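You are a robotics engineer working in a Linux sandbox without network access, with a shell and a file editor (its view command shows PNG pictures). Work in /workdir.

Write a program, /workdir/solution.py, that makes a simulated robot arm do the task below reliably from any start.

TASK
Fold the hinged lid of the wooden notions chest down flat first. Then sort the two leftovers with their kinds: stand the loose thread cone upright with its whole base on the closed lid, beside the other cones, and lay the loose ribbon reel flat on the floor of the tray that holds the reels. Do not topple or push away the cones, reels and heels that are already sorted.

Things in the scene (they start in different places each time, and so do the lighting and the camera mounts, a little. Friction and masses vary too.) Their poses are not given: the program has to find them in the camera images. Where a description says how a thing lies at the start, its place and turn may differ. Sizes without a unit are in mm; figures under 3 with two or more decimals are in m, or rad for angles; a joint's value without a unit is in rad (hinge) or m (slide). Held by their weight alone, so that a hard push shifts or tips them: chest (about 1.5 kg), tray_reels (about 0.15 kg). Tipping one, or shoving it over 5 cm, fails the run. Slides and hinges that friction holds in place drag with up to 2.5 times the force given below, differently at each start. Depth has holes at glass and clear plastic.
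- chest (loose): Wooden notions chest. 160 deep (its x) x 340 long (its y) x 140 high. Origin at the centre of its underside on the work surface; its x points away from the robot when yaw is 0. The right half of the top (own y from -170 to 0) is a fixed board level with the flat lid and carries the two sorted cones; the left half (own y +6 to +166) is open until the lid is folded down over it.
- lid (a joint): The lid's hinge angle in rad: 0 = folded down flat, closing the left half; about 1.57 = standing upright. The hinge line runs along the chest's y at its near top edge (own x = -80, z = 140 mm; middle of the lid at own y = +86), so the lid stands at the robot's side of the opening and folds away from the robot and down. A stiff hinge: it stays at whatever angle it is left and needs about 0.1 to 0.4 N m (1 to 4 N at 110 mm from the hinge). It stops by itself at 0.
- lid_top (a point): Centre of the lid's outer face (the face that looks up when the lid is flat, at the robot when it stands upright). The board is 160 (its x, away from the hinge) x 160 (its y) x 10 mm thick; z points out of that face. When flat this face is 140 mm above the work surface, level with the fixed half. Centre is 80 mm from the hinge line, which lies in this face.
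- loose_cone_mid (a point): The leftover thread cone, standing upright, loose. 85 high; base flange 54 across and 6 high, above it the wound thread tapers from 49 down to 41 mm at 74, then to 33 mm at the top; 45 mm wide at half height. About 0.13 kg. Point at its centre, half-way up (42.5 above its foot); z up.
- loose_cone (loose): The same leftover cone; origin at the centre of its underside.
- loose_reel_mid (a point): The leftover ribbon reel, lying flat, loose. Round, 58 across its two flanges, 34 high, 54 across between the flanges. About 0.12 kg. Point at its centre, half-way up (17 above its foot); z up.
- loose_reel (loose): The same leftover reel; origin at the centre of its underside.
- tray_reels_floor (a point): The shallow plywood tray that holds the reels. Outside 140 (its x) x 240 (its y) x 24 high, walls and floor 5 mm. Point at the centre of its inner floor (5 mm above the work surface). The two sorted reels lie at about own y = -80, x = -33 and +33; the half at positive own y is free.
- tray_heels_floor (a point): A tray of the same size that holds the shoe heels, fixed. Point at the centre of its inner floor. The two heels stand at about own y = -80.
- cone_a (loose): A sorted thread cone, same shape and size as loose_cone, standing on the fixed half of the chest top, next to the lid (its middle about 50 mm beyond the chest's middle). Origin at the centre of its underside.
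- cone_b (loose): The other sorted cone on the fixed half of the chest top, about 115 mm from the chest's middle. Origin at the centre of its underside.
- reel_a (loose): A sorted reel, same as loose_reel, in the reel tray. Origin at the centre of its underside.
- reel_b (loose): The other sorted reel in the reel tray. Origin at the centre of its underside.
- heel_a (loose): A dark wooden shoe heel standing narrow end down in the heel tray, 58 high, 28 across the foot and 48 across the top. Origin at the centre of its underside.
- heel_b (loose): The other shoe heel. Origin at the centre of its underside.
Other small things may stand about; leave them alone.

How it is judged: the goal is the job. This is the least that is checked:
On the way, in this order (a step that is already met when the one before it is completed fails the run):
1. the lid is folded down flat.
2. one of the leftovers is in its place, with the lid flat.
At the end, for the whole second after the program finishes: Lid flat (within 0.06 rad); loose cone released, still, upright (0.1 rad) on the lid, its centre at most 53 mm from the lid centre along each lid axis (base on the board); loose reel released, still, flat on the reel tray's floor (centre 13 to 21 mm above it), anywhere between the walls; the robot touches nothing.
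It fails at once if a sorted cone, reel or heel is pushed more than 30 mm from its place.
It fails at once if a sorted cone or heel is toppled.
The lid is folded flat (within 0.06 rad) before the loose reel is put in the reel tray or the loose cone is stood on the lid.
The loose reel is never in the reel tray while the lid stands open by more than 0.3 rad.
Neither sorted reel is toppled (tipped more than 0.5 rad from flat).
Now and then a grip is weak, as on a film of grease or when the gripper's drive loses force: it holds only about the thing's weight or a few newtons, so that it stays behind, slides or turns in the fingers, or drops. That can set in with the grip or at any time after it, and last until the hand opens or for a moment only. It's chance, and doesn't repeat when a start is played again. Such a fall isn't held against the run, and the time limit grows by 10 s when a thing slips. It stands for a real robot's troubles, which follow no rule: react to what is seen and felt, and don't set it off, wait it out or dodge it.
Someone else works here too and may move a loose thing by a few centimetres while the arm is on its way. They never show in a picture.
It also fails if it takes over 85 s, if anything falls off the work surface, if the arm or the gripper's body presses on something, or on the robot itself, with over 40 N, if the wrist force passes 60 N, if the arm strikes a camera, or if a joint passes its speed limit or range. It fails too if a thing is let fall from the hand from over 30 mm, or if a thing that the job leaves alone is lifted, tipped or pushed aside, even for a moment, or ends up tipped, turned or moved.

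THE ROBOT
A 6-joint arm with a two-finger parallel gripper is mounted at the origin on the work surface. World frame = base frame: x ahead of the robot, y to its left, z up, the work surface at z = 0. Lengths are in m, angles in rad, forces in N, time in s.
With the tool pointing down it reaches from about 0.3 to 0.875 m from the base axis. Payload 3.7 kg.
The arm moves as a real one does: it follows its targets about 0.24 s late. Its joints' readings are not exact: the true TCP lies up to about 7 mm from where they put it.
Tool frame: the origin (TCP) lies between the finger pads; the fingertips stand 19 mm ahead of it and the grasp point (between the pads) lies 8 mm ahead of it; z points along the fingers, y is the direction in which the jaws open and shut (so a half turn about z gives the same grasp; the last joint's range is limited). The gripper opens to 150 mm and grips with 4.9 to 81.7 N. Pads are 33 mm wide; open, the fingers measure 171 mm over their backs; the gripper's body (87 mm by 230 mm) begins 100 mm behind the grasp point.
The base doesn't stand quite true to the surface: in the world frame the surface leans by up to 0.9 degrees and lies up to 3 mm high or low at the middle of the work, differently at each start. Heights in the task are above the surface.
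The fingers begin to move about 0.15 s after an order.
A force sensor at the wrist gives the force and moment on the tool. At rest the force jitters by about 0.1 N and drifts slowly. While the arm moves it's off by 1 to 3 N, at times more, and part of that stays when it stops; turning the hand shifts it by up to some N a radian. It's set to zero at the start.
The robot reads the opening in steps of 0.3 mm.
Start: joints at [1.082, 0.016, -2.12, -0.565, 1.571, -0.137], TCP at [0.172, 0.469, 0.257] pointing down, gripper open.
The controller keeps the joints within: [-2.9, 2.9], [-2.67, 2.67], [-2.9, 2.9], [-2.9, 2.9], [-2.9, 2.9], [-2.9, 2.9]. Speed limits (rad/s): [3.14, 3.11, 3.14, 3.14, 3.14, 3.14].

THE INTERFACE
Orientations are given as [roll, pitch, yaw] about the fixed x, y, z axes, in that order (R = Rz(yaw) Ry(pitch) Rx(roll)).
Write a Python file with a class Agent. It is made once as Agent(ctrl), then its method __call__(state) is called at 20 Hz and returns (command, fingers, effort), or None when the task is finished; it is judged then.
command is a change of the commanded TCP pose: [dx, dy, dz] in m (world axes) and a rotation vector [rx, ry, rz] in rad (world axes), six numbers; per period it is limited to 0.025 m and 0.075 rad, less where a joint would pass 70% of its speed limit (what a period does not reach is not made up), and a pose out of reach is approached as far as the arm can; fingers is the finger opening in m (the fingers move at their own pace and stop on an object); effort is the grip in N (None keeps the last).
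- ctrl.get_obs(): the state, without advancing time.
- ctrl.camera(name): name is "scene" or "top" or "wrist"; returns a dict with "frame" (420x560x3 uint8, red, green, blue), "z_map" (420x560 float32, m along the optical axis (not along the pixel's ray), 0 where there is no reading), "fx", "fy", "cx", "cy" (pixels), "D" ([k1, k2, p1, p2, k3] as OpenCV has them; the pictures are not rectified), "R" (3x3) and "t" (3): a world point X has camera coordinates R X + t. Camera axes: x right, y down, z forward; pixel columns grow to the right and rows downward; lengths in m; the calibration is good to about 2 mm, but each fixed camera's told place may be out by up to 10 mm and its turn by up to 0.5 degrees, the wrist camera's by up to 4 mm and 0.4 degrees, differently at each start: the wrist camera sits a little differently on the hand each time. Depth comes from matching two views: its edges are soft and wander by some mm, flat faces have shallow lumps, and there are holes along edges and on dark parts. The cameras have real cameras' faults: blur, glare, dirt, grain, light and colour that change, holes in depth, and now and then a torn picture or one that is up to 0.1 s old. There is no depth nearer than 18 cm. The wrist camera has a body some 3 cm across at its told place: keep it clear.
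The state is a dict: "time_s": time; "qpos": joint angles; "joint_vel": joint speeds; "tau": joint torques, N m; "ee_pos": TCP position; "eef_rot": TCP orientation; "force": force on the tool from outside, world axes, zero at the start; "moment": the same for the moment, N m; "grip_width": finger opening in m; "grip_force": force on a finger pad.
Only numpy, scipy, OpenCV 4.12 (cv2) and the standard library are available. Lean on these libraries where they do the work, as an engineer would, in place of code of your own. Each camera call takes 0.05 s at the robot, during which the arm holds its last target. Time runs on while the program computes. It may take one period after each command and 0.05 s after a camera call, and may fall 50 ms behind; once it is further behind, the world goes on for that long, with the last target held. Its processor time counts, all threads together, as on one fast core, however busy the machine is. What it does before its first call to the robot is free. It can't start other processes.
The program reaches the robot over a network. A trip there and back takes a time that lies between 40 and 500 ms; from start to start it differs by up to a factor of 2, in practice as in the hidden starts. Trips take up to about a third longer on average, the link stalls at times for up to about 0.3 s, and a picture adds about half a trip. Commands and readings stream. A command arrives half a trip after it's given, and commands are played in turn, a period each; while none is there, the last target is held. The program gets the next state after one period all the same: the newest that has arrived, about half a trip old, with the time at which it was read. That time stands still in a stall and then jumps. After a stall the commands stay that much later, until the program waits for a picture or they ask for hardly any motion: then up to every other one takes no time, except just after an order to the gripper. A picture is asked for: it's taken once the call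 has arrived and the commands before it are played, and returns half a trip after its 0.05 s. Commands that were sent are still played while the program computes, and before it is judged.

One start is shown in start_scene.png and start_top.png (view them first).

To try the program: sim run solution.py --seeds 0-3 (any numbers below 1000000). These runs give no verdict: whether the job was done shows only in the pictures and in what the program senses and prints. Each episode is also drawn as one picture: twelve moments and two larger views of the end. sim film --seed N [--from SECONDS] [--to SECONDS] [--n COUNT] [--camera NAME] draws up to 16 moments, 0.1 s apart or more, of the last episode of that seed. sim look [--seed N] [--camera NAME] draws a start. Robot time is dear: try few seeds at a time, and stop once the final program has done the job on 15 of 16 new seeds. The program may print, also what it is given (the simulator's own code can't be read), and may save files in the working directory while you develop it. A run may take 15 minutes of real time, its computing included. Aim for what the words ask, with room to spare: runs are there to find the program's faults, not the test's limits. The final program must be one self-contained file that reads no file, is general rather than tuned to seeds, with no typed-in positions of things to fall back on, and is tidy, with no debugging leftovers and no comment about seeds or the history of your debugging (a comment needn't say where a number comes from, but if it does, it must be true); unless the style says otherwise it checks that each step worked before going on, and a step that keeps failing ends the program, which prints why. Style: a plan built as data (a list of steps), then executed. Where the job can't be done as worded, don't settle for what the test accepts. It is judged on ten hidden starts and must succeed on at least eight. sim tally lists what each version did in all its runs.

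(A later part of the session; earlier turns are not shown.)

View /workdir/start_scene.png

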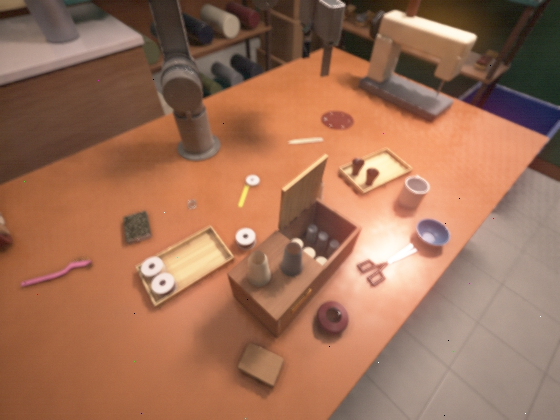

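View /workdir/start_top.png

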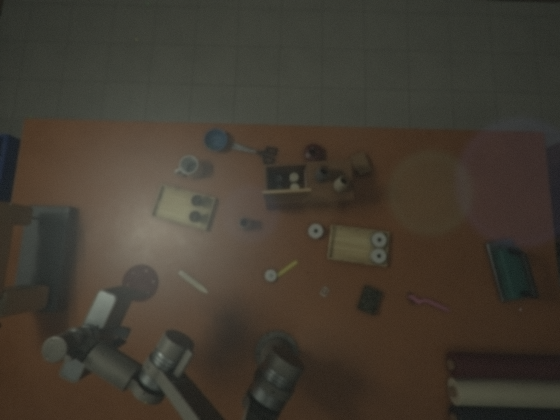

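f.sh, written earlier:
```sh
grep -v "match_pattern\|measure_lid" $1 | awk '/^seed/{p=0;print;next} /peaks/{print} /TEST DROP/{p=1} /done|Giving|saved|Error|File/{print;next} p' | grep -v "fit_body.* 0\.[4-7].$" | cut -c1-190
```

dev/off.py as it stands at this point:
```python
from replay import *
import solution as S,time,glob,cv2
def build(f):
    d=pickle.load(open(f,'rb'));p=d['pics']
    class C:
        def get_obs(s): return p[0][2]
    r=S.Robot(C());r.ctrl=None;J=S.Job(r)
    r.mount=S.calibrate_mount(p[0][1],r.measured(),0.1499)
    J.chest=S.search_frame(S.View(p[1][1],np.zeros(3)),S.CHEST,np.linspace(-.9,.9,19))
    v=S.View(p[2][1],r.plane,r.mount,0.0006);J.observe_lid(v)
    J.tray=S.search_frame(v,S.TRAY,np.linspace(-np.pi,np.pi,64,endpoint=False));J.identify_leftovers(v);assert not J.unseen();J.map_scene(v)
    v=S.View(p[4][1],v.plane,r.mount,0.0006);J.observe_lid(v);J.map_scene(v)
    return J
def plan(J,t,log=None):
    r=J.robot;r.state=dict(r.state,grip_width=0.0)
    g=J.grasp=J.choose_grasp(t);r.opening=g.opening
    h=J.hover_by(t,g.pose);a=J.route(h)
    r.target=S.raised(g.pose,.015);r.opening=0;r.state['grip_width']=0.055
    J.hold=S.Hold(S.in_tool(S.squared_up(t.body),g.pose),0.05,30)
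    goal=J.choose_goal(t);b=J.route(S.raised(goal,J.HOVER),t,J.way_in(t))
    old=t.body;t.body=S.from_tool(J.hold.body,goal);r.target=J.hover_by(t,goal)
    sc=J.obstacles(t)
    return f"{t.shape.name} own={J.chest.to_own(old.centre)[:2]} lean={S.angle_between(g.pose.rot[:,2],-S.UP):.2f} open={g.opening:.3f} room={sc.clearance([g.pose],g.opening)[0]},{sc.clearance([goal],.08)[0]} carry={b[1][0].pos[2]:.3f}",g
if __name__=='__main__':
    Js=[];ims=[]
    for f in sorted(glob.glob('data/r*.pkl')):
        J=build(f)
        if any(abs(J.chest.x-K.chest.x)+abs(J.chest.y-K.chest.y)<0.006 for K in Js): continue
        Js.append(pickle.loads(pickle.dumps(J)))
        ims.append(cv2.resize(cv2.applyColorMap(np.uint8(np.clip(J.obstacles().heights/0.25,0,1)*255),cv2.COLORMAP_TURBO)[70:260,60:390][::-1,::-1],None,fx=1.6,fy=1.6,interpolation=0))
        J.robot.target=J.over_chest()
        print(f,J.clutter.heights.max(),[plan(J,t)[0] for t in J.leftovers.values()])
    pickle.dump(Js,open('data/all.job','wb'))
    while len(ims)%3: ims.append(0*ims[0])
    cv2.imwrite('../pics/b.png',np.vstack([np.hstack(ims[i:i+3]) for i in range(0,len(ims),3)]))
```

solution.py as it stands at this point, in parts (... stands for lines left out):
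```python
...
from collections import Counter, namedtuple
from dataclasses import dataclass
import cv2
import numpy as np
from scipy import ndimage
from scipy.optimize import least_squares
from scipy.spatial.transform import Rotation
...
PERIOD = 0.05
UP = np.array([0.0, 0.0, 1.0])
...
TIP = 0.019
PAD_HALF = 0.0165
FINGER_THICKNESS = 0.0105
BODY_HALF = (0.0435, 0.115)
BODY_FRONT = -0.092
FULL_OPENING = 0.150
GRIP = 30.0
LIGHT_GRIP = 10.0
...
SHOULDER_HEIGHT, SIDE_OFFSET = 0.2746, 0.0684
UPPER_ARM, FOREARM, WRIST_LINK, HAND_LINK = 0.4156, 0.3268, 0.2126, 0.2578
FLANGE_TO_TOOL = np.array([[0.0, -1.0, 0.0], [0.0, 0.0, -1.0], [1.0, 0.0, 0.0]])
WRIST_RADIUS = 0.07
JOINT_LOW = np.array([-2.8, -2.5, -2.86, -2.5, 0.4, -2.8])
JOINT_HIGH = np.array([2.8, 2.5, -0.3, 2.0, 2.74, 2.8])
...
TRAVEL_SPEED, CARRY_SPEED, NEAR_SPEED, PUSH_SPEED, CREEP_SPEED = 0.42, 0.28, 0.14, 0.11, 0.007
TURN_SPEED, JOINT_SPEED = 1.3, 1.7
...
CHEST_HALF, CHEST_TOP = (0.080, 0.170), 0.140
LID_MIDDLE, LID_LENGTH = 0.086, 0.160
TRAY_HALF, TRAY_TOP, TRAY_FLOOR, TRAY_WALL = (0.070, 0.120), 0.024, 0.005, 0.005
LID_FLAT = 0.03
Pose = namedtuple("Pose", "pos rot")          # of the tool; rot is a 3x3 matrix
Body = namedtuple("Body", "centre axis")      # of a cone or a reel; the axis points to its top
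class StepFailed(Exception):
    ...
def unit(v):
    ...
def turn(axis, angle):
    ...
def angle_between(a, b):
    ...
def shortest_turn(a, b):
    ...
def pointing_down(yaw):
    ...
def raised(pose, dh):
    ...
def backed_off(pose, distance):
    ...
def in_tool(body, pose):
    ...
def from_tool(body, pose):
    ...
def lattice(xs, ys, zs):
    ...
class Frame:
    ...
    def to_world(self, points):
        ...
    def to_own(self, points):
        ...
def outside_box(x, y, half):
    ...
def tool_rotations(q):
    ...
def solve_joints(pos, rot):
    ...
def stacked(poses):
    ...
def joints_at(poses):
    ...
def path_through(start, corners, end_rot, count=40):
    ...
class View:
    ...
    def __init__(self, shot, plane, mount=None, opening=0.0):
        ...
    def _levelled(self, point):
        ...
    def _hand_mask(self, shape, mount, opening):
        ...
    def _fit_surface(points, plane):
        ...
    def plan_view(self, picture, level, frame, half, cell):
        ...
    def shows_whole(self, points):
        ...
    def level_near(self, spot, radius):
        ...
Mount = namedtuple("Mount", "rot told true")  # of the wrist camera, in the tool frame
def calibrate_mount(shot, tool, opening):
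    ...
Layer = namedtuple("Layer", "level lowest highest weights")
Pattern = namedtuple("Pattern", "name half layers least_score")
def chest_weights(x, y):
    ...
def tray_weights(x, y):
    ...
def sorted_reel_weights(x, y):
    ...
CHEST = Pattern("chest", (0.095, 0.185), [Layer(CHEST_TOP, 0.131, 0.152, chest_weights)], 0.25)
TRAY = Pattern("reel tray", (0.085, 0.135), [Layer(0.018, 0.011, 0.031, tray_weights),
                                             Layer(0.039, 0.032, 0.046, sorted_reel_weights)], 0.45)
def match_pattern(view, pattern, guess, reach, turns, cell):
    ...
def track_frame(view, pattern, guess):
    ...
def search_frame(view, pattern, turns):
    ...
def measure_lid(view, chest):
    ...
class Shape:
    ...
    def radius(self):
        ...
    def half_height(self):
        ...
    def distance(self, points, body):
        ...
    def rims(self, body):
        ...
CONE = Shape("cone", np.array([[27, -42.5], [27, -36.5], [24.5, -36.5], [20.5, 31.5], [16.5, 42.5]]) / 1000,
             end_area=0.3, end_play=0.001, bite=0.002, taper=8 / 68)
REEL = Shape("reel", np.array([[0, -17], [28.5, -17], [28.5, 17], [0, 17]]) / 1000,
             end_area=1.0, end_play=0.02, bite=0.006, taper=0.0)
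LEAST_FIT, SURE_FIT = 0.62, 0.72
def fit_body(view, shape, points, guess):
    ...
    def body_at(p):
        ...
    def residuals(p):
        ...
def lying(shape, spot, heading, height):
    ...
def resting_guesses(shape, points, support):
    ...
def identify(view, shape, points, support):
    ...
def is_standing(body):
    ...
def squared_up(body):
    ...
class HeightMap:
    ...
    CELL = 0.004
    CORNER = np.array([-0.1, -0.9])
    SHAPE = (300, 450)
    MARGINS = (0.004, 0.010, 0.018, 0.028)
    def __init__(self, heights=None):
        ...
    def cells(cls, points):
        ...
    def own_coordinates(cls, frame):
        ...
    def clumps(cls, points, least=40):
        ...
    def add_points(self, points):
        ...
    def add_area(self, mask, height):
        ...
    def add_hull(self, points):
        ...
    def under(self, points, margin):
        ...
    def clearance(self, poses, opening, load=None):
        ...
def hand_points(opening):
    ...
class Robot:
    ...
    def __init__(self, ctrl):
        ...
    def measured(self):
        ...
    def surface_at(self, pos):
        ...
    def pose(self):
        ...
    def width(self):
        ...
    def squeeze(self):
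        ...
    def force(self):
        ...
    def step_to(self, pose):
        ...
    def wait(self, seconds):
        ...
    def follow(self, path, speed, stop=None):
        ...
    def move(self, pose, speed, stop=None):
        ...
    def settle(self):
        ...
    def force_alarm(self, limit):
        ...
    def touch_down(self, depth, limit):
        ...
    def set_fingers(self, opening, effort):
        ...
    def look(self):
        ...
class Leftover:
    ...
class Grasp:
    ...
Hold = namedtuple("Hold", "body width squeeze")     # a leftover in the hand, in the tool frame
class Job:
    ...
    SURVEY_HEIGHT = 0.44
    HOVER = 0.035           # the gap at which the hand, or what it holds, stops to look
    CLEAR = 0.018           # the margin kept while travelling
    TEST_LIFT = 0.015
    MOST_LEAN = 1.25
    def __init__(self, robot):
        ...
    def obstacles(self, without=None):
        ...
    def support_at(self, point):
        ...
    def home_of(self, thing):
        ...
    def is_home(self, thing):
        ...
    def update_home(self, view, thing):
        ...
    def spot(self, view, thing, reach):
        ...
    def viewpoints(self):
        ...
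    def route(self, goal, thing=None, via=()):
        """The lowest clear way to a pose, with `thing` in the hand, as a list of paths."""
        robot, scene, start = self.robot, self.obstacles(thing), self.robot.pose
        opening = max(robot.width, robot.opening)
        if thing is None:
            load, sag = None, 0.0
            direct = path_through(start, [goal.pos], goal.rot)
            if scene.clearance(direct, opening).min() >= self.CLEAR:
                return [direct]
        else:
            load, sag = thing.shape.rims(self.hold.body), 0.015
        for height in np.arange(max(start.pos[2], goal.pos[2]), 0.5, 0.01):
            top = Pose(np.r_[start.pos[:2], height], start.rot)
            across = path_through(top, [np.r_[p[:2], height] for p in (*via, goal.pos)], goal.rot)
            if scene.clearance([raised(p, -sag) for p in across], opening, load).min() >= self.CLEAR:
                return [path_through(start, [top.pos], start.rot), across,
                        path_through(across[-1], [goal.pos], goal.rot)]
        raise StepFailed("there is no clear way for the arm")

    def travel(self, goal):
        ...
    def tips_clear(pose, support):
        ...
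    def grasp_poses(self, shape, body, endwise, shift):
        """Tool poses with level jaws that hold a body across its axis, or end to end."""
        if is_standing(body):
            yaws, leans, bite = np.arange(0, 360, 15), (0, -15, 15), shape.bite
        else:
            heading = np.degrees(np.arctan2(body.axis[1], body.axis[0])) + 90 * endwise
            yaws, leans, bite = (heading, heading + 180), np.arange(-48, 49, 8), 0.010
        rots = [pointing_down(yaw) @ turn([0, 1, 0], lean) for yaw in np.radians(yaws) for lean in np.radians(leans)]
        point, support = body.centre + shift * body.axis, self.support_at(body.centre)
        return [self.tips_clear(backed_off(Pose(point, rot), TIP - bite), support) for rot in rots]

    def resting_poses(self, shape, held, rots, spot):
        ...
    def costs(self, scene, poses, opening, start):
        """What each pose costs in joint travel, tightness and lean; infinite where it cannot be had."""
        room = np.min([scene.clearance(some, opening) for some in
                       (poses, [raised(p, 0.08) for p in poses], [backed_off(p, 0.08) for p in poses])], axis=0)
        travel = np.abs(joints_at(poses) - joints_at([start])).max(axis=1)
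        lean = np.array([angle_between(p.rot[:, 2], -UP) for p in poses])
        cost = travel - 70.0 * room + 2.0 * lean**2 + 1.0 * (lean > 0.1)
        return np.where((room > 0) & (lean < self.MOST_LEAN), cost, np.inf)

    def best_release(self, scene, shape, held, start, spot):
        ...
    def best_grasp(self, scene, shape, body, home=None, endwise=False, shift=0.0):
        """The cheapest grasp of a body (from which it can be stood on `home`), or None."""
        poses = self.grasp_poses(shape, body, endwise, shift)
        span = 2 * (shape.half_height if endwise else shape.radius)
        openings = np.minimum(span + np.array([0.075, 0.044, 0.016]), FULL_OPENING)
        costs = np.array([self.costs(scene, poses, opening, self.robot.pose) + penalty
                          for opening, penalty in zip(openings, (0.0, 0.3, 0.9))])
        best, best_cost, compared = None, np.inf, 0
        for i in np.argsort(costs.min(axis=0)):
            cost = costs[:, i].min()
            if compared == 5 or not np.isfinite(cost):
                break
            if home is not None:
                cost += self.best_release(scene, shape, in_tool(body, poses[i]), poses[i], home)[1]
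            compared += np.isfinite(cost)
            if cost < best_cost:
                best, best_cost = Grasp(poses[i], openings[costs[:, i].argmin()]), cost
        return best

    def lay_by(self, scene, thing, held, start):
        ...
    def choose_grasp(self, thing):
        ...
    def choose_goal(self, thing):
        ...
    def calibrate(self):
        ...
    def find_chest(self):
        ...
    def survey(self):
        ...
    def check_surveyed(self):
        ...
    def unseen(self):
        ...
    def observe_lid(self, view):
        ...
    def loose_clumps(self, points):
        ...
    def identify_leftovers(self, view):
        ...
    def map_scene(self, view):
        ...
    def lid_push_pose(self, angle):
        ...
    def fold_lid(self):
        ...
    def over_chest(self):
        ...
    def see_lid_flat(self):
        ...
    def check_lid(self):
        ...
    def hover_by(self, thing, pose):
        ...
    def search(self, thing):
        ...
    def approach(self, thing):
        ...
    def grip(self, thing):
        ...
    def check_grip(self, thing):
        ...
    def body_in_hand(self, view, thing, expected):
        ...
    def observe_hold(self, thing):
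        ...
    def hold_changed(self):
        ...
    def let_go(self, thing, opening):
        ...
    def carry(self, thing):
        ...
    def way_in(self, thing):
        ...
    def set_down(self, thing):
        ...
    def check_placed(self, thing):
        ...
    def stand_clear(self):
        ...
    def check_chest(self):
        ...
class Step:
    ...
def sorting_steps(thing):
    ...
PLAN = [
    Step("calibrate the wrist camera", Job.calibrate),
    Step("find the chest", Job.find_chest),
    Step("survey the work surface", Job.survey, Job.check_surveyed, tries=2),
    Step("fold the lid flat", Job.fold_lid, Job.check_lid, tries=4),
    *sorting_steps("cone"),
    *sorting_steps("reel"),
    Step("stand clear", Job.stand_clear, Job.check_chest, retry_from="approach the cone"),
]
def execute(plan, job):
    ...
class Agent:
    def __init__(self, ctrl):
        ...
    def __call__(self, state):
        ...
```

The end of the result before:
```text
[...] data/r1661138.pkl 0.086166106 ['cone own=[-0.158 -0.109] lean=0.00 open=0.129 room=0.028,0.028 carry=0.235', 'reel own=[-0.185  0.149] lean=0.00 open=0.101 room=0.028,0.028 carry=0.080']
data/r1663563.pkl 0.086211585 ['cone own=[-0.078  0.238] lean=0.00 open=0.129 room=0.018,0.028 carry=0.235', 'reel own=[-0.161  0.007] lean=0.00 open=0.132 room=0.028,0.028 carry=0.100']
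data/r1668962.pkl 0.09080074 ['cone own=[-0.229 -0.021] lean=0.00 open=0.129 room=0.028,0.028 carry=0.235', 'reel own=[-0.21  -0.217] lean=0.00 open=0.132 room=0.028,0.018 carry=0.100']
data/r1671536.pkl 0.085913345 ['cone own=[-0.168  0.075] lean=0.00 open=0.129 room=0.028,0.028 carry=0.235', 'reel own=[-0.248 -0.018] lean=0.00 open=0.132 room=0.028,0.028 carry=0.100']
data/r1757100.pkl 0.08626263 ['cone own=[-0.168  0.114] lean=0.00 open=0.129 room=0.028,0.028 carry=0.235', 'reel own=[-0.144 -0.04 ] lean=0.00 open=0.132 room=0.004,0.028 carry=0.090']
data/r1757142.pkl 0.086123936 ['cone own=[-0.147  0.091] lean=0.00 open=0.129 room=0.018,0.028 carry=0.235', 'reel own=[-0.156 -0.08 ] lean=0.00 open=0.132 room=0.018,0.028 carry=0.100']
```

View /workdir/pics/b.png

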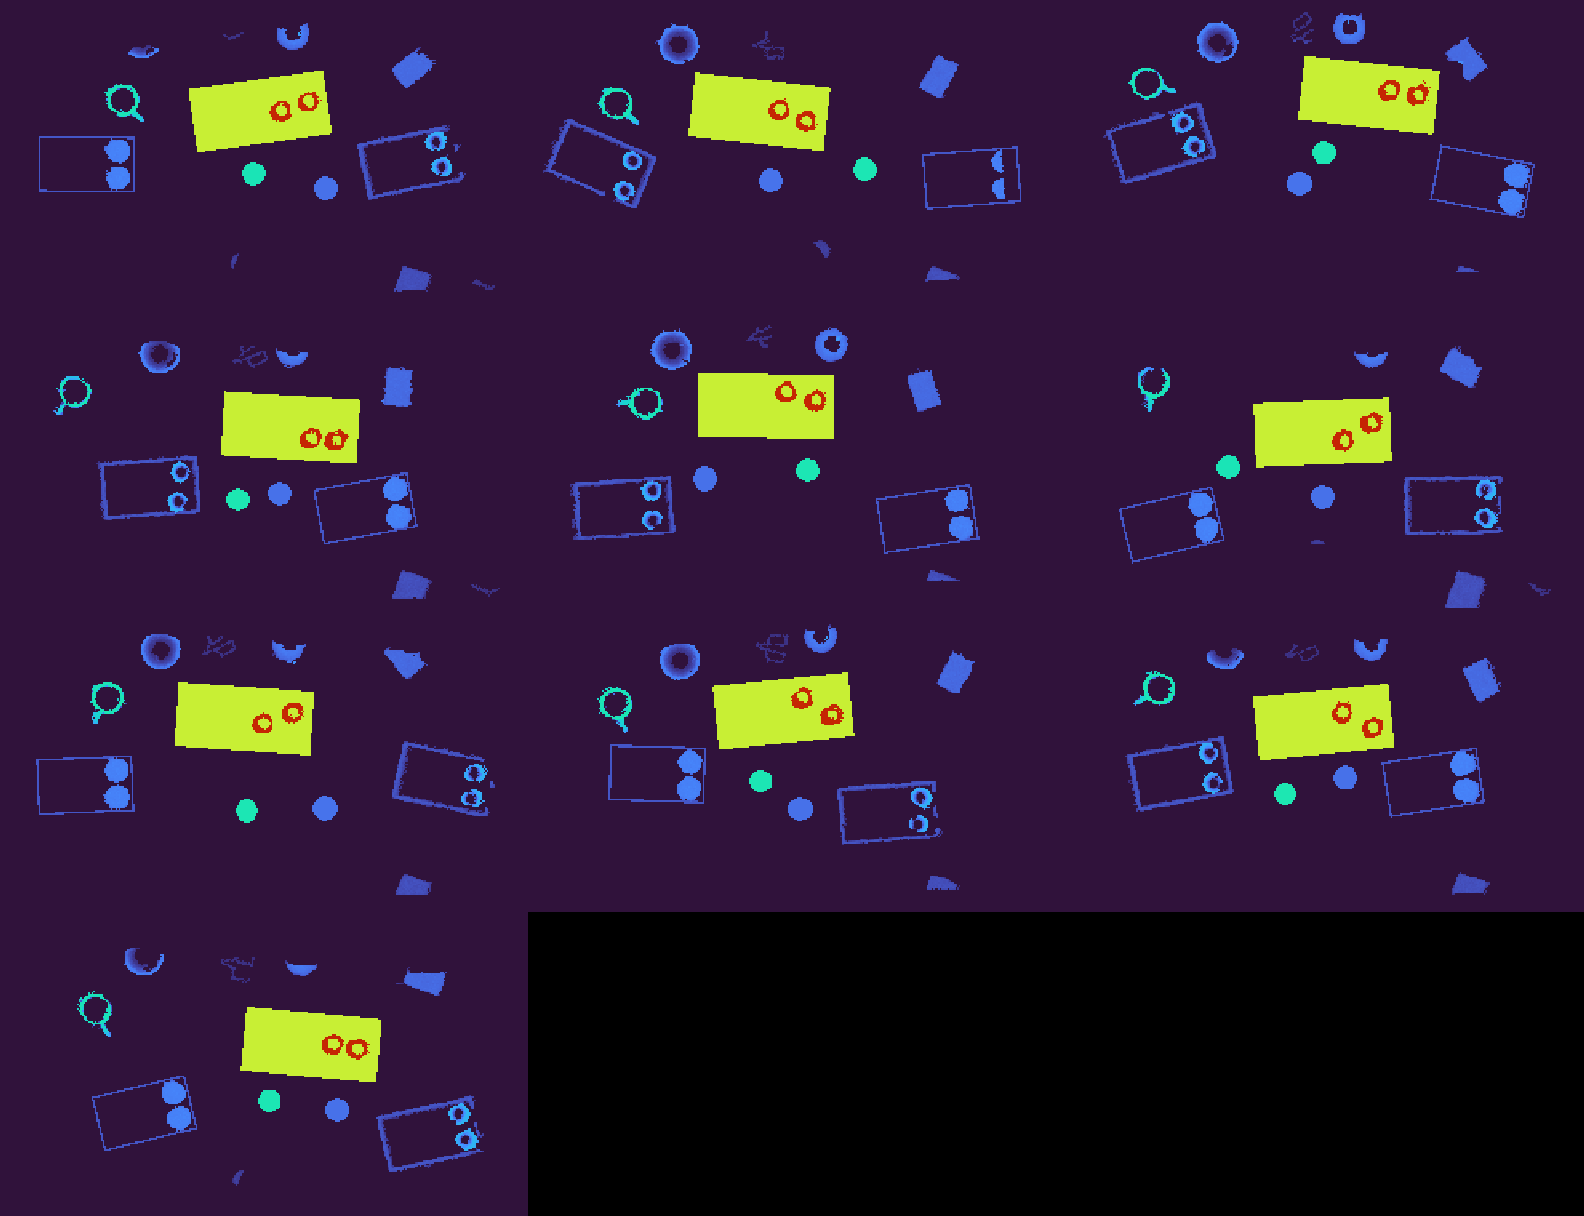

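```bash
cd /workdir; python3 - <<'E'
s=open('solution.py').read()
def rep(a,b):
    global s
    assert s.count(a)==1,a
    s=s.replace(a,b)
rep("yaws, leans, bite = np.arange(0, 360, 15), (0, -15, 15), shape.bite","yaws, leans, bite = np.degrees(self.chest.yaw) + np.arange(0, 360, 15), (0, -15, 15), shape.bite")
rep("cost = travel - 70.0 * room + 2.0 * lean**2 + 1.0 * (lean > 0.1)","cost = travel + np.interp(room, HeightMap.MARGINS, (4.0, 1.8, 0.5, 0.0)) + 2.0 * lean**2 + 0.7 * (lean > 0.1)")
rep("(0.0, 0.3, 0.9)","(0.0, 0.3, 1.6)")
open('solution.py','w').write(s)
E
cd dev; python3 off.py | cut -c18-; cat > stress.py <<'E'
from off import *
rng=np.random.default_rng(1)
Js=pickle.load(open('data/all.job','rb'))
for name,mode in (('cone','stand'),('reel','stand'),('cone','lie'),('reel','lie'),('cone','lid'),('reel','tray')):
    res=[];tm=[]
    for J0 in Js:
        n=0
        while n<(12 if mode in('stand','lie') else 4):
            J=pickle.loads(pickle.dumps(J0));t=J.leftovers[name];sh=t.shape
            if name=='reel': J.leftovers['cone'].body=S.Body(J.home_of(J.leftovers['cone'])+[0,0,.0425],S.UP)
            sc=J.obstacles(t)
            p=J.chest.to_world([rng.uniform(-.27,-.07),rng.uniform(-.3,.3),0]);sup=0
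            if mode=='lid': p=J.chest.to_world([rng.uniform(-.06,.06),rng.uniform(.02,.15),0]);sup=.14
            if mode=='tray': p=J.tray.to_world([rng.uniform(-.04,.04),rng.uniform(-.03,.09),0]);sup=.005
            b=S.Body(p+[0,0,sh.half_height],S.UP) if mode=='stand' else S.lying(sh,p,rng.uniform(-3.14,3.14),sup+sh.radius*(1-sh.taper))
            pts=np.vstack([sh.rims(b),sh.rims(b)*.5+.5*b.centre])
            if (sc.under(pts,0.018 if mode=='stand' else 0.004).max()>sup+.001) or (mode!='tray' and any(abs(c) <h for c,h in [(S.outside_box(*J.tray.to_own(p)[:2],S.TRAY_HALF).clip(0),1e-6)])): continue
            n+=1;t.body=b;J.robot.target=J.over_chest();t0=time.time()
            try: m,g=plan(J,t);res.append('aside' if g.aside else 'direct')
            except S.StepFailed as e:
                res.append(str(e))
                print('  ',name,mode,J.chest.to_own(b.centre),b.centre,b.axis,e)
            tm.append(time.time()-t0)
    print(name,mode,S.Counter(res),'%.2f %.2f'%(np.mean(tm),max(tm)))
E
python3 stress.py 2>&1 | cut -c1-170
```

```text
 0.08675254 ['cone own=[-0.15   0.037] lean=0.00 open=0.129 room=0.018,0.028 carry=0.235', 'reel own=[-0.213 -0.136] lean=0.00 open=0.101 room=0.028,0.018 carry=0.100']
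 0.08582901 ['cone own=[-0.113 -0.278] lean=0.00 open=0.129 room=0.028,0.028 carry=0.235', 'reel own=[-0.167 -0.047] lean=0.00 open=0.132 room=0.028,0.018 carry=0.080']
 0.086511604 ['cone own=[-0.154  0.096] lean=0.00 open=0.129 room=0.028,0.028 carry=0.235', 'reel own=[-0.239  0.148] lean=0.00 open=0.132 room=0.028,0.028 carry=0.080']
 0.08542479 ['cone own=[-0.187  0.12 ] lean=0.00 open=0.129 room=0.018,0.028 carry=0.235', 'reel own=[-0.167  0.017] lean=0.00 open=0.101 room=0.018,0.028 carry=0.080']
 0.086166106 ['cone own=[-0.158 -0.109] lean=0.00 open=0.129 room=0.028,0.028 carry=0.235', 'reel own=[-0.185  0.149] lean=0.00 open=0.101 room=0.028,0.028 carry=0.080']
 0.086211585 ['cone own=[-0.078  0.238] lean=0.00 open=0.129 room=0.018,0.028 carry=0.235', 'reel own=[-0.161  0.007] lean=0.00 open=0.132 room=0.028,0.028 carry=0.100']
 0.09080074 ['cone own=[-0.229 -0.021] lean=0.00 open=0.129 room=0.028,0.028 carry=0.235', 'reel own=[-0.21  -0.217] lean=0.00 open=0.132 room=0.028,0.028 carry=0.100']
 0.085913345 ['cone own=[-0.168  0.075] lean=0.00 open=0.129 room=0.028,0.028 carry=0.235', 'reel own=[-0.248 -0.018] lean=0.00 open=0.132 room=0.028,0.028 carry=0.100']
 0.08626263 ['cone own=[-0.168  0.114] lean=0.00 open=0.129 room=0.028,0.028 carry=0.235', 'reel own=[-0.144 -0.04 ] lean=0.00 open=0.132 room=0.018,0.028 carry=0.090']
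 0.086123936 ['cone own=[-0.147  0.091] lean=0.00 open=0.129 room=0.018,0.028 carry=0.235', 'reel own=[-0.156 -0.08 ] lean=0.00 open=0.101 room=0.028,0.028 carry=0.100']
cone stand Counter({'direct': 120}) 0.27 0.55
reel stand Counter({'direct': 120}) 0.29 0.47
   cone lie [-0.141  0.038  0.024] [0.525 0.136 0.024] [ 0.066  0.994 -0.088] there is no room to grip the cone
   cone lie [-0.176 -0.095  0.024] [0.476 0.008 0.024] [-0.926  0.367 -0.088] there is no room to grip the cone
   cone lie [-0.151  0.297  0.024] [0.585 0.19  0.024] [ 0.626  0.775 -0.088] there is no clear way for the arm
   cone lie [-0.089  0.222  0.024] [0.639 0.109 0.024] [ 0.606  0.791 -0.088] there is no clear way for the arm
   cone lie [-0.144  0.172  0.024] [0.498 0.115 0.024] [ 0.541  0.836 -0.088] there is no room to grip the cone
   cone lie [-0.115  0.133  0.024] [0.525 0.074 0.024] [ 0.291 -0.953 -0.088] there is no room to grip the cone
   cone lie [-0.167  0.068  0.024] [0.521 0.137 0.024] [ 0.217  0.972 -0.088] there is no room to grip the cone
   cone lie [-0.133 -0.121  0.024] [ 0.491 -0.132  0.024] [ 0.671 -0.736 -0.088] there is no room to grip the cone
   cone lie [-0.114 -0.048  0.024] [0.547 0.01  0.024] [ 0.254 -0.963 -0.088] there is no room to grip the cone
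   cone lie [-0.124  0.176  0.024] [0.514 0.155 0.024] [ 0.339  0.937 -0.088] there is no room to grip the cone
   cone lie [-0.138  0.103  0.024] [0.508 0.08  0.024] [ 0.462  0.883 -0.088] there is no room to grip the cone
   cone lie [-0.155  0.072  0.024] [ 0.461 -0.032  0.024] [-0.68   0.728 -0.088] there is no room to grip the cone
cone lie Counter({'aside': 61, 'direct': 47, 'there is no room to grip the cone': 10, 'there is no clear way for the arm': 2}) 0.43 2.22
   reel lie [-0.122 -0.036  0.029] [ 0.508 -0.095  0.029] [-0.902 -0.431 -0.   ] there is no room to grip the reel
   reel lie [-0.123  0.152  0.029] [0.491 0.141 0.029] [-0.344  0.939 -0.   ] there is no room to grip the reel
   reel lie [-0.118 -0.012  0.029] [ 0.491 -0.118  0.029] [ 0.287  0.958 -0.   ] there is no room to grip the reel
reel lie Counter({'direct': 79, 'aside': 38, 'there is no room to grip the reel': 3}) 0.26 1.33
   cone lid [0.009 0.07  0.164] [0.645 0.004 0.164] [ 0.878 -0.47  -0.088] there is no clear way for the arm
cone lid Counter({'direct': 35, 'aside': 4, 'there is no clear way for the arm': 1}) 0.19 0.75
   reel tray [-0.086  0.424  0.034] [0.518 0.418 0.034] [ 0.558  0.83  -0.   ] there is no room to grip the reel
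   reel tray [-0.081 -0.57   0.034] [ 0.518 -0.475  0.034] [-0.624  0.782 -0.   ] there is no room to grip the reel
   reel tray [-0.093 -0.571  0.034] [ 0.505 -0.475  0.034] [-0.667  0.745 -0.   ] there is no room to grip the reel
   reel tray [-0.189 -0.225  0.034] [ 0.43  -0.279  0.034] [ 0.296  0.955 -0.   ] there is no room to grip the reel
   reel tray [-0.162 -0.213  0.034] [ 0.457 -0.268  0.034] [-0.636  0.771 -0.   ] there is no room to grip the reel
   reel tray [-0.242 -0.419  0.034] [ 0.435 -0.348  0.034] [ 0.675 -0.738 -0.   ] there is no room to grip the reel
   reel tray [-0.17   0.368  0.034] [0.52  0.429 0.034] [ 0.049  0.999 -0.   ] there is no clear way for the arm
   reel tray [-0.181  0.472  0.034] [0.516 0.533 0.034] [-0.356 -0.934 -0.   ] there is no room to grip the reel
   reel tray [-0.187  0.385  0.034] [0.457 0.282 0.034] [ 0.717 -0.697 -0.   ] there is no room to grip the reel
reel tray Counter({'direct': 23, 'aside': 8, 'there is no room to grip the reel': 8, 'there is no clear way for the arm': 1}) 0.20 0.50
```

```bash
cd /workdir/dev; cat > t4.py <<'E'
from off import *
import traceback
Js=pickle.load(open('data/all.job','rb'))
for c,a,name in (([0.585,0.19,0.024],[0.626,0.775,-.088],'cone'),([0.639,0.109,0.024],[.606,.791,-.088],'cone'),([0.645,0.004,0.164],[.878,-.47,-.088],'cone')):
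  for J0 in Js:
    J=pickle.loads(pickle.dumps(J0));t=J.leftovers[name];t.body=S.Body(np.array(c),S.unit(np.array(a)));J.robot.target=J.over_chest()
    try: plan(J,t)
    except S.StepFailed as e:
        if 'clear way' in str(e):
            tb=e.__traceback__
            while tb.tb_next: tb=tb.tb_next
            L=tb.tb_frame.f_locals;print('holding',L['thing'] is not None,L['start'].pos,L['start'].rot[:,2],L['goal'].pos,L['goal'].rot[:,2])
            for h in(.25,.3,.35):
                ac=S.path_through(S.Pose(np.r_[L['start'].pos[:2],h],L['start'].rot),[np.r_[L['goal'].pos[:2],h]],L['goal'].rot)
                print(h,L['scene'].clearance(ac,L['opening'],L['load'])[::4],S.joints_at(ac)[[0,20,-1],2])
E
python3 t4.py
```

```text
holding False [ 0.618 -0.072  0.35 ] [-0. -0. -1.] [0.675 0.156 0.094] [-0.391 -0.51  -0.766]
0.25 [0.028 0.028 0.028 0.028 0.028 0.028 0.028 0.028 0.028 0.028] [-1.796 -1.306 -0.595]
0.3 [0.028 0.028 0.028 0.028 0.028 0.028 0.028 0.028 0.028 0.028] [-1.699 -1.187 -0.335]
0.35 [0.028 0.028 0.028 0.028 0.028 0.028 0.028 0.028 0.028 0.   ] [-1.586 -1.041 -0.   ]
holding False [ 0.523 -0.07   0.35 ] [-0. -0. -1.] [0.682 0.165 0.088] [-0.452 -0.59  -0.669]
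0.25 [0.028 0.028 0.028 0.028 0.028 0.028 0.028 0.028 0.028 0.028] [-2.065 -1.357 -0.   ]
0.3 [0.028 0.028 0.028 0.028 0.028 0.028 0.028 0.028 0.028 0.   ] [-1.96  -1.237 -0.   ]
0.35 [0.028 0.028 0.028 0.028 0.028 0.028 0.028 0.028 0.    0.   ] [-1.84  -1.091 -0.   ]
holding False [ 0.545 -0.02   0.35 ] [-0. -0. -1.] [ 0.686 -0.018  0.239] [-0.467  0.25  -0.848]
0.25 [0.018 0.018 0.004 0.    0.    0.    0.004 0.004 0.01  0.018] [-2.018 -1.475 -0.726]
0.3 [0.028 0.028 0.028 0.028 0.028 0.028 0.028 0.028 0.028 0.028] [-1.915 -1.361 -0.519]
0.35 [0.028 0.028 0.028 0.028 0.028 0.028 0.028 0.028 0.028 0.028] [-1.797 -1.225 -0.   ]
```

```bash
cd /workdir; python3 - <<'E'
s=open('solution.py').read()
def rep(a,b):
    global s
    assert s.count(a)==1,a
    s=s.replace(a,b)
rep('''        for height in np.arange(max(start.pos[2], goal.pos[2]), 0.5, 0.01):
''','''        level = max(start.pos[2], goal.pos[2])
        for height in np.r_[np.arange(level, 0.5, 0.01), np.arange(level, goal.pos[2], -0.02)]:
''')
rep('''"""The lowest clear way to a pose, with `thing` in the hand, as a list of paths."""''','''"""A clear way to a pose, no higher than need be, with `thing` in the hand: a list of paths."""''')
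open('solution.py','w').write(s)
E
(cd dev; python3 t4.py); sim run dev/drop.py --seeds 6-7 > dev/o3.txt; sh dev/f.sh dev/o3.txt | grep -v "reel\|fit_body"; sim run dev/dropr.py --seeds 10-11 > dev/o4.txt; sh dev/f.sh dev/o4.txt
```

```text
holding False [ 0.523 -0.07   0.35 ] [-0. -0. -1.] [0.682 0.165 0.088] [-0.452 -0.59  -0.669]
0.25 [0.028 0.028 0.028 0.028 0.028 0.028 0.028 0.028 0.028 0.028] [-2.065 -1.357 -0.   ]
0.3 [0.028 0.028 0.028 0.028 0.028 0.028 0.028 0.028 0.028 0.   ] [-1.96  -1.237 -0.   ]
0.35 [0.028 0.028 0.028 0.028 0.028 0.028 0.028 0.028 0.    0.   ] [-1.84  -1.091 -0.   ]
seed 6: ran (68.98 s, 2.51 s of it while the program computed)
  peaks (forces smoothed over 0.04 s; joint_speed as a share of its limit): {'wrist_N': 18.25, 'joint_speed': 0.52}
     19.2 TEST DROP at [ 0.5282 -0.0418  0.2011]
     20.6 observe_hold [0.0002 0.0002 0.0175] [ 0.  0. -1.] w=0.0006 f=0.0
    20.6 s: 'carry the cone' failed: the cone dropped from the hand
     20.6 == approach the cone
     20.8 choose_grasp [0.5514 0.0393 0.0309] x=[ 0.85   -0.3346  0.4067] z=[ 0.3785 -0.149  -0.9135] 0.101 aside=True
     23.1 == grip the cone
     26.2 observe_hold [ 0.0003 -0.0004  0.0092] [-0.0352 -0.9954  0.0891] w=0.0864 f=29.6
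     26.2 == carry the cone
     26.2 choose_goal [0.4032 0.0424 0.0315] x=[-0.7835 -0.4697  0.4067] z=[-0.3488 -0.2091 -0.9135]
     31.0 observe_hold [-0.0001 -0.0005  0.0091] [-0.0352 -0.9954  0.0891] w=0.0864 f=29.6
     31.0 choose_goal [0.4028 0.0423 0.0316] x=[-0.7835 -0.4697  0.4067] z=[-0.3488 -0.2091 -0.9135]
     31.0 == set the cone down
     33.5 touch_down at [0.4028 0.0423 0.0322] F=[-4.8306 -0.389  11.0124]
    35.1 s: 'set the cone down' failed: the cone is not yet in its place
     35.1 == approach the cone
     35.5 choose_grasp [0.4031 0.036  0.0303] x=[ 0.4215 -0.7359 -0.5299] z=[-0.2634  0.4598 -0.848 ] 0.129 aside=False
     38.4 == grip the cone
     41.9 observe_hold [0.0026 0.     0.0085] [ 0.893  -0.0003 -0.45  ] w=0.0456 f=29.9
     41.9 == carry the cone
     41.9 choose_goal [0.6813 0.1483 0.184 ] x=[ 0.317  -0.3194  0.893 ] z=[ 0.6296 -0.6334 -0.45  ]
     45.7 observe_hold [0.0035 0.0002 0.0081] [ 0.893  -0.0003 -0.45  ] w=0.0456 f=29.9
     45.7 choose_goal [0.6814 0.1484 0.1831] x=[ 0.317  -0.3194  0.893 ] z=[ 0.6296 -0.6334 -0.45  ]
     45.7 == set the cone down
     48.8 touch_down at [0.6814 0.1484 0.1811] F=[-0.3478 -0.7911  3.8142]
     50.8 choose_grasp [0.5034 0.2187 0.0298] x=[ 0.8506 -0.5258  0.    ] z=[-0. -0. -1.] 0.132 aside=False
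     56.8 observe_hold [0.0002 0.0009 0.013 ] [ 0.  0. -1.] w=0.0569 f=30.0
     56.8 choose_goal [ 0.3995 -0.3064  0.035 ] x=[-0.8806 -0.4738  0.    ] z=[-0.  0. -1.]
     60.4 observe_hold [0.0002 0.0002 0.0131] [ 0.  0. -1.] w=0.0569 f=30.0
     60.4 choose_goal [ 0.4015 -0.3075  0.0351] x=[-0.8806 -0.4738 -0.    ] z=[-0.  0. -1.]
     62.8 touch_down at [ 0.4015 -0.3075  0.036 ] F=[-4.3004  2.1468 11.107 ]
     64.3 == stand clear
    67.6 s: done; the lid is flat and both leftovers are in their places.
    saved /workdir/dev/data/r1814413.pkl
seed 7: ran (59.67 s, 1.83 s of it while the program computed)
  peaks (forces smoothed over 0.04 s; joint_speed as a share of its limit): {'wrist_N': 13.09, 'joint_speed': 0.53}
     18.9 TEST DROP at [0.4354 0.0468 0.2339]
     20.0 observe_hold [0.0002 0.0001 0.0175] [ 0.  0. -1.] w=0.0006 f=0.0
    20.0 s: 'carry the cone' failed: the cone dropped from the hand
     20.0 == approach the cone
     20.2 choose_grasp [0.4129 0.1989 0.03  ] x=[-0.1369  0.655  -0.7431] z=[ 0.1521 -0.7274 -0.6691] 0.129 aside=False
     22.8 == grip the cone
     26.3 observe_hold [ 0.0026 -0.0002  0.0105] [ 0.7331  0.0076 -0.6801] w=0.0450 f=29.8
     26.3 == carry the cone
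     26.3 choose_goal [0.66   0.1267 0.1877] x=[ 0.6461 -0.2124  0.7331] z=[ 0.6929 -0.2397 -0.6801]
     30.5 observe_hold [ 0.0029 -0.      0.0101] [ 0.7331  0.0076 -0.6801] w=0.0450 f=29.8
     30.5 choose_goal [0.6583 0.129  0.1872] x=[ 0.6461 -0.2124  0.7331] z=[ 0.6929 -0.2397 -0.6801]
     30.5 == set the cone down
     33.6 touch_down at [0.6583 0.129  0.184 ] F=[-2.4525 -1.3341  3.0125]
     35.4 choose_grasp [ 0.438  -0.1506  0.0297] x=[ 0.9487 -0.3163  0.    ] z=[-0. -0. -1.] 0.132 aside=False
     41.4 observe_hold [ 0.0004 -0.0005  0.0275] [ 0.  0. -1.] w=0.0578 f=3.3
     41.9 touch_down at [ 0.4351 -0.1497  0.0441] F=[-0.7265 -1.1266 -0.5197]
     43.9 choose_grasp [ 0.4361 -0.1492  0.0299] x=[ 0.9487 -0.3163  0.    ] z=[-0. -0. -1.] 0.132 aside=False
     47.2 observe_hold [ 0.0003 -0.0006  0.0136] [ 0.  0. -1.] w=0.0569 f=30.0
     47.2 choose_goal [0.4949 0.4794 0.0356] x=[ 0.8944  0.4472 -0.    ] z=[ 0. -0. -1.]
     51.3 observe_hold [ 0.0001 -0.0001  0.0136] [ 0.  0. -1.] w=0.0569 f=30.0
     51.3 choose_goal [0.501  0.4762 0.0356] x=[0.8944 0.4472 0.    ] z=[ 0. -0. -1.]
     54.0 touch_down at [0.501  0.4762 0.0364] F=[-1.6399 -1.5847  4.2867]
     55.5 == stand clear
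    58.1 s: done; the lid is flat and both leftovers are in their places.
    saved /workdir/dev/data/r1812232.pkl
seed 6 drawn, picture: /workdir/pics/film_23_6.png
seed 7 drawn, picture: /workdir/pics/film_23_7.png
seed 10: ran (40.36 s, 1.18 s of it while the program computed)
  peaks (forces smoothed over 0.04 s; joint_speed as a share of its limit): {'wrist_N': 13.62, 'joint_speed': 0.44}
     33.1 TEST DROP at [0.4349 0.15   0.1029]
     34.5 observe_hold [-0.0004  0.0001  0.013 ] [ 0.  0. -1.] w=0.0006 f=0.0
    34.5 s: 'carry the reel' failed: the reel dropped from the hand
     34.5 == approach the reel
     37.1 fit_body reel n=1128 [0.4417 0.2781 0.0221] [-0.0156  0.0007  0.9999] 0.93
     37.1 == stand clear
     38.8 fit_body cone n=845 [ 0.6164 -0.0403  0.1813] [ 0.0152 -0.0213  0.9997] 0.91
    38.8 s: done; the lid is flat and both leftovers are in their places.
    saved /workdir/dev/data/r1823379.pkl
seed 11: ran (49.95 s, 1.52 s of it while the program computed)
  peaks (forces smoothed over 0.04 s; joint_speed as a share of its limit): {'wrist_N': 17.19, 'joint_speed': 0.42}
     33.3 TEST DROP at [0.5019 0.1007 0.0942]
     34.3 observe_hold [-0.0001  0.      0.0135] [-0.  0. -1.] w=0.0006 f=0.0
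    34.3 s: 'carry the reel' failed: the reel dropped from the hand
     34.3 == approach the reel
     34.5 fit_body reel n=3359 [0.4955 0.174  0.0167] [-0.0088  0.0002  1.    ] 1.00
     34.5 choose_grasp [0.4955 0.174  0.0297] x=[ 0.9928 -0.1197 -0.    ] z=[-0. -0. -1.] 0.132 aside=False
     35.8 fit_body reel n=3381 [0.4948 0.1748 0.0167] [-0.0005 -0.0028  1.    ] 0.99
     35.8 == grip the reel
     37.2 fit_body reel n=5564 [0.4948 0.1742 0.0167] [ 0.0019 -0.0006  1.    ] 0.99
     38.9 fit_body reel n=5326 [0.4947 0.1747 0.0301] [-0.0055 -0.0067  1.    ] 0.98
     38.9 observe_hold [-0.0002  0.0003  0.0136] [-0.  0. -1.] w=0.0566 f=30.0
     38.9 == carry the reel
     38.9 choose_goal [0.4216 0.4945 0.0356] x=[ 0.9928 -0.1197  0.    ] z=[-0. -0. -1.]
     41.9 fit_body reel n=5334 [0.4217 0.4936 0.059 ] [-0.0007 -0.0038  1.    ] 0.98
     41.9 observe_hold [-0.0001  0.0006  0.0136] [-0.  0. -1.] w=0.0566 f=30.0
     41.9 choose_goal [0.4212 0.4967 0.0356] x=[ 0.9928 -0.1197  0.    ] z=[-0. -0. -1.]
     41.9 == set the reel down
     44.4 touch_down at [0.4212 0.4967 0.0359] F=[-1.8834 -0.7541  4.6855]
     46.0 fit_body reel n=3569 [0.421  0.4973 0.0217] [ 0.0049 -0.0018  1.    ] 0.99
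     46.0 == stand clear
     48.5 fit_body cone n=784 [0.6693 0.0522 0.1804] [-0.0017  0.0024  1.    ] 0.82
    48.5 s: done; the lid is flat and both leftovers are in their places.
    saved /workdir/dev/data/r1826226.pkl
seed 10 drawn, picture: /workdir/pics/film_25_10.png
seed 11 drawn, picture: /workdir/pics/film_25_11.png
```

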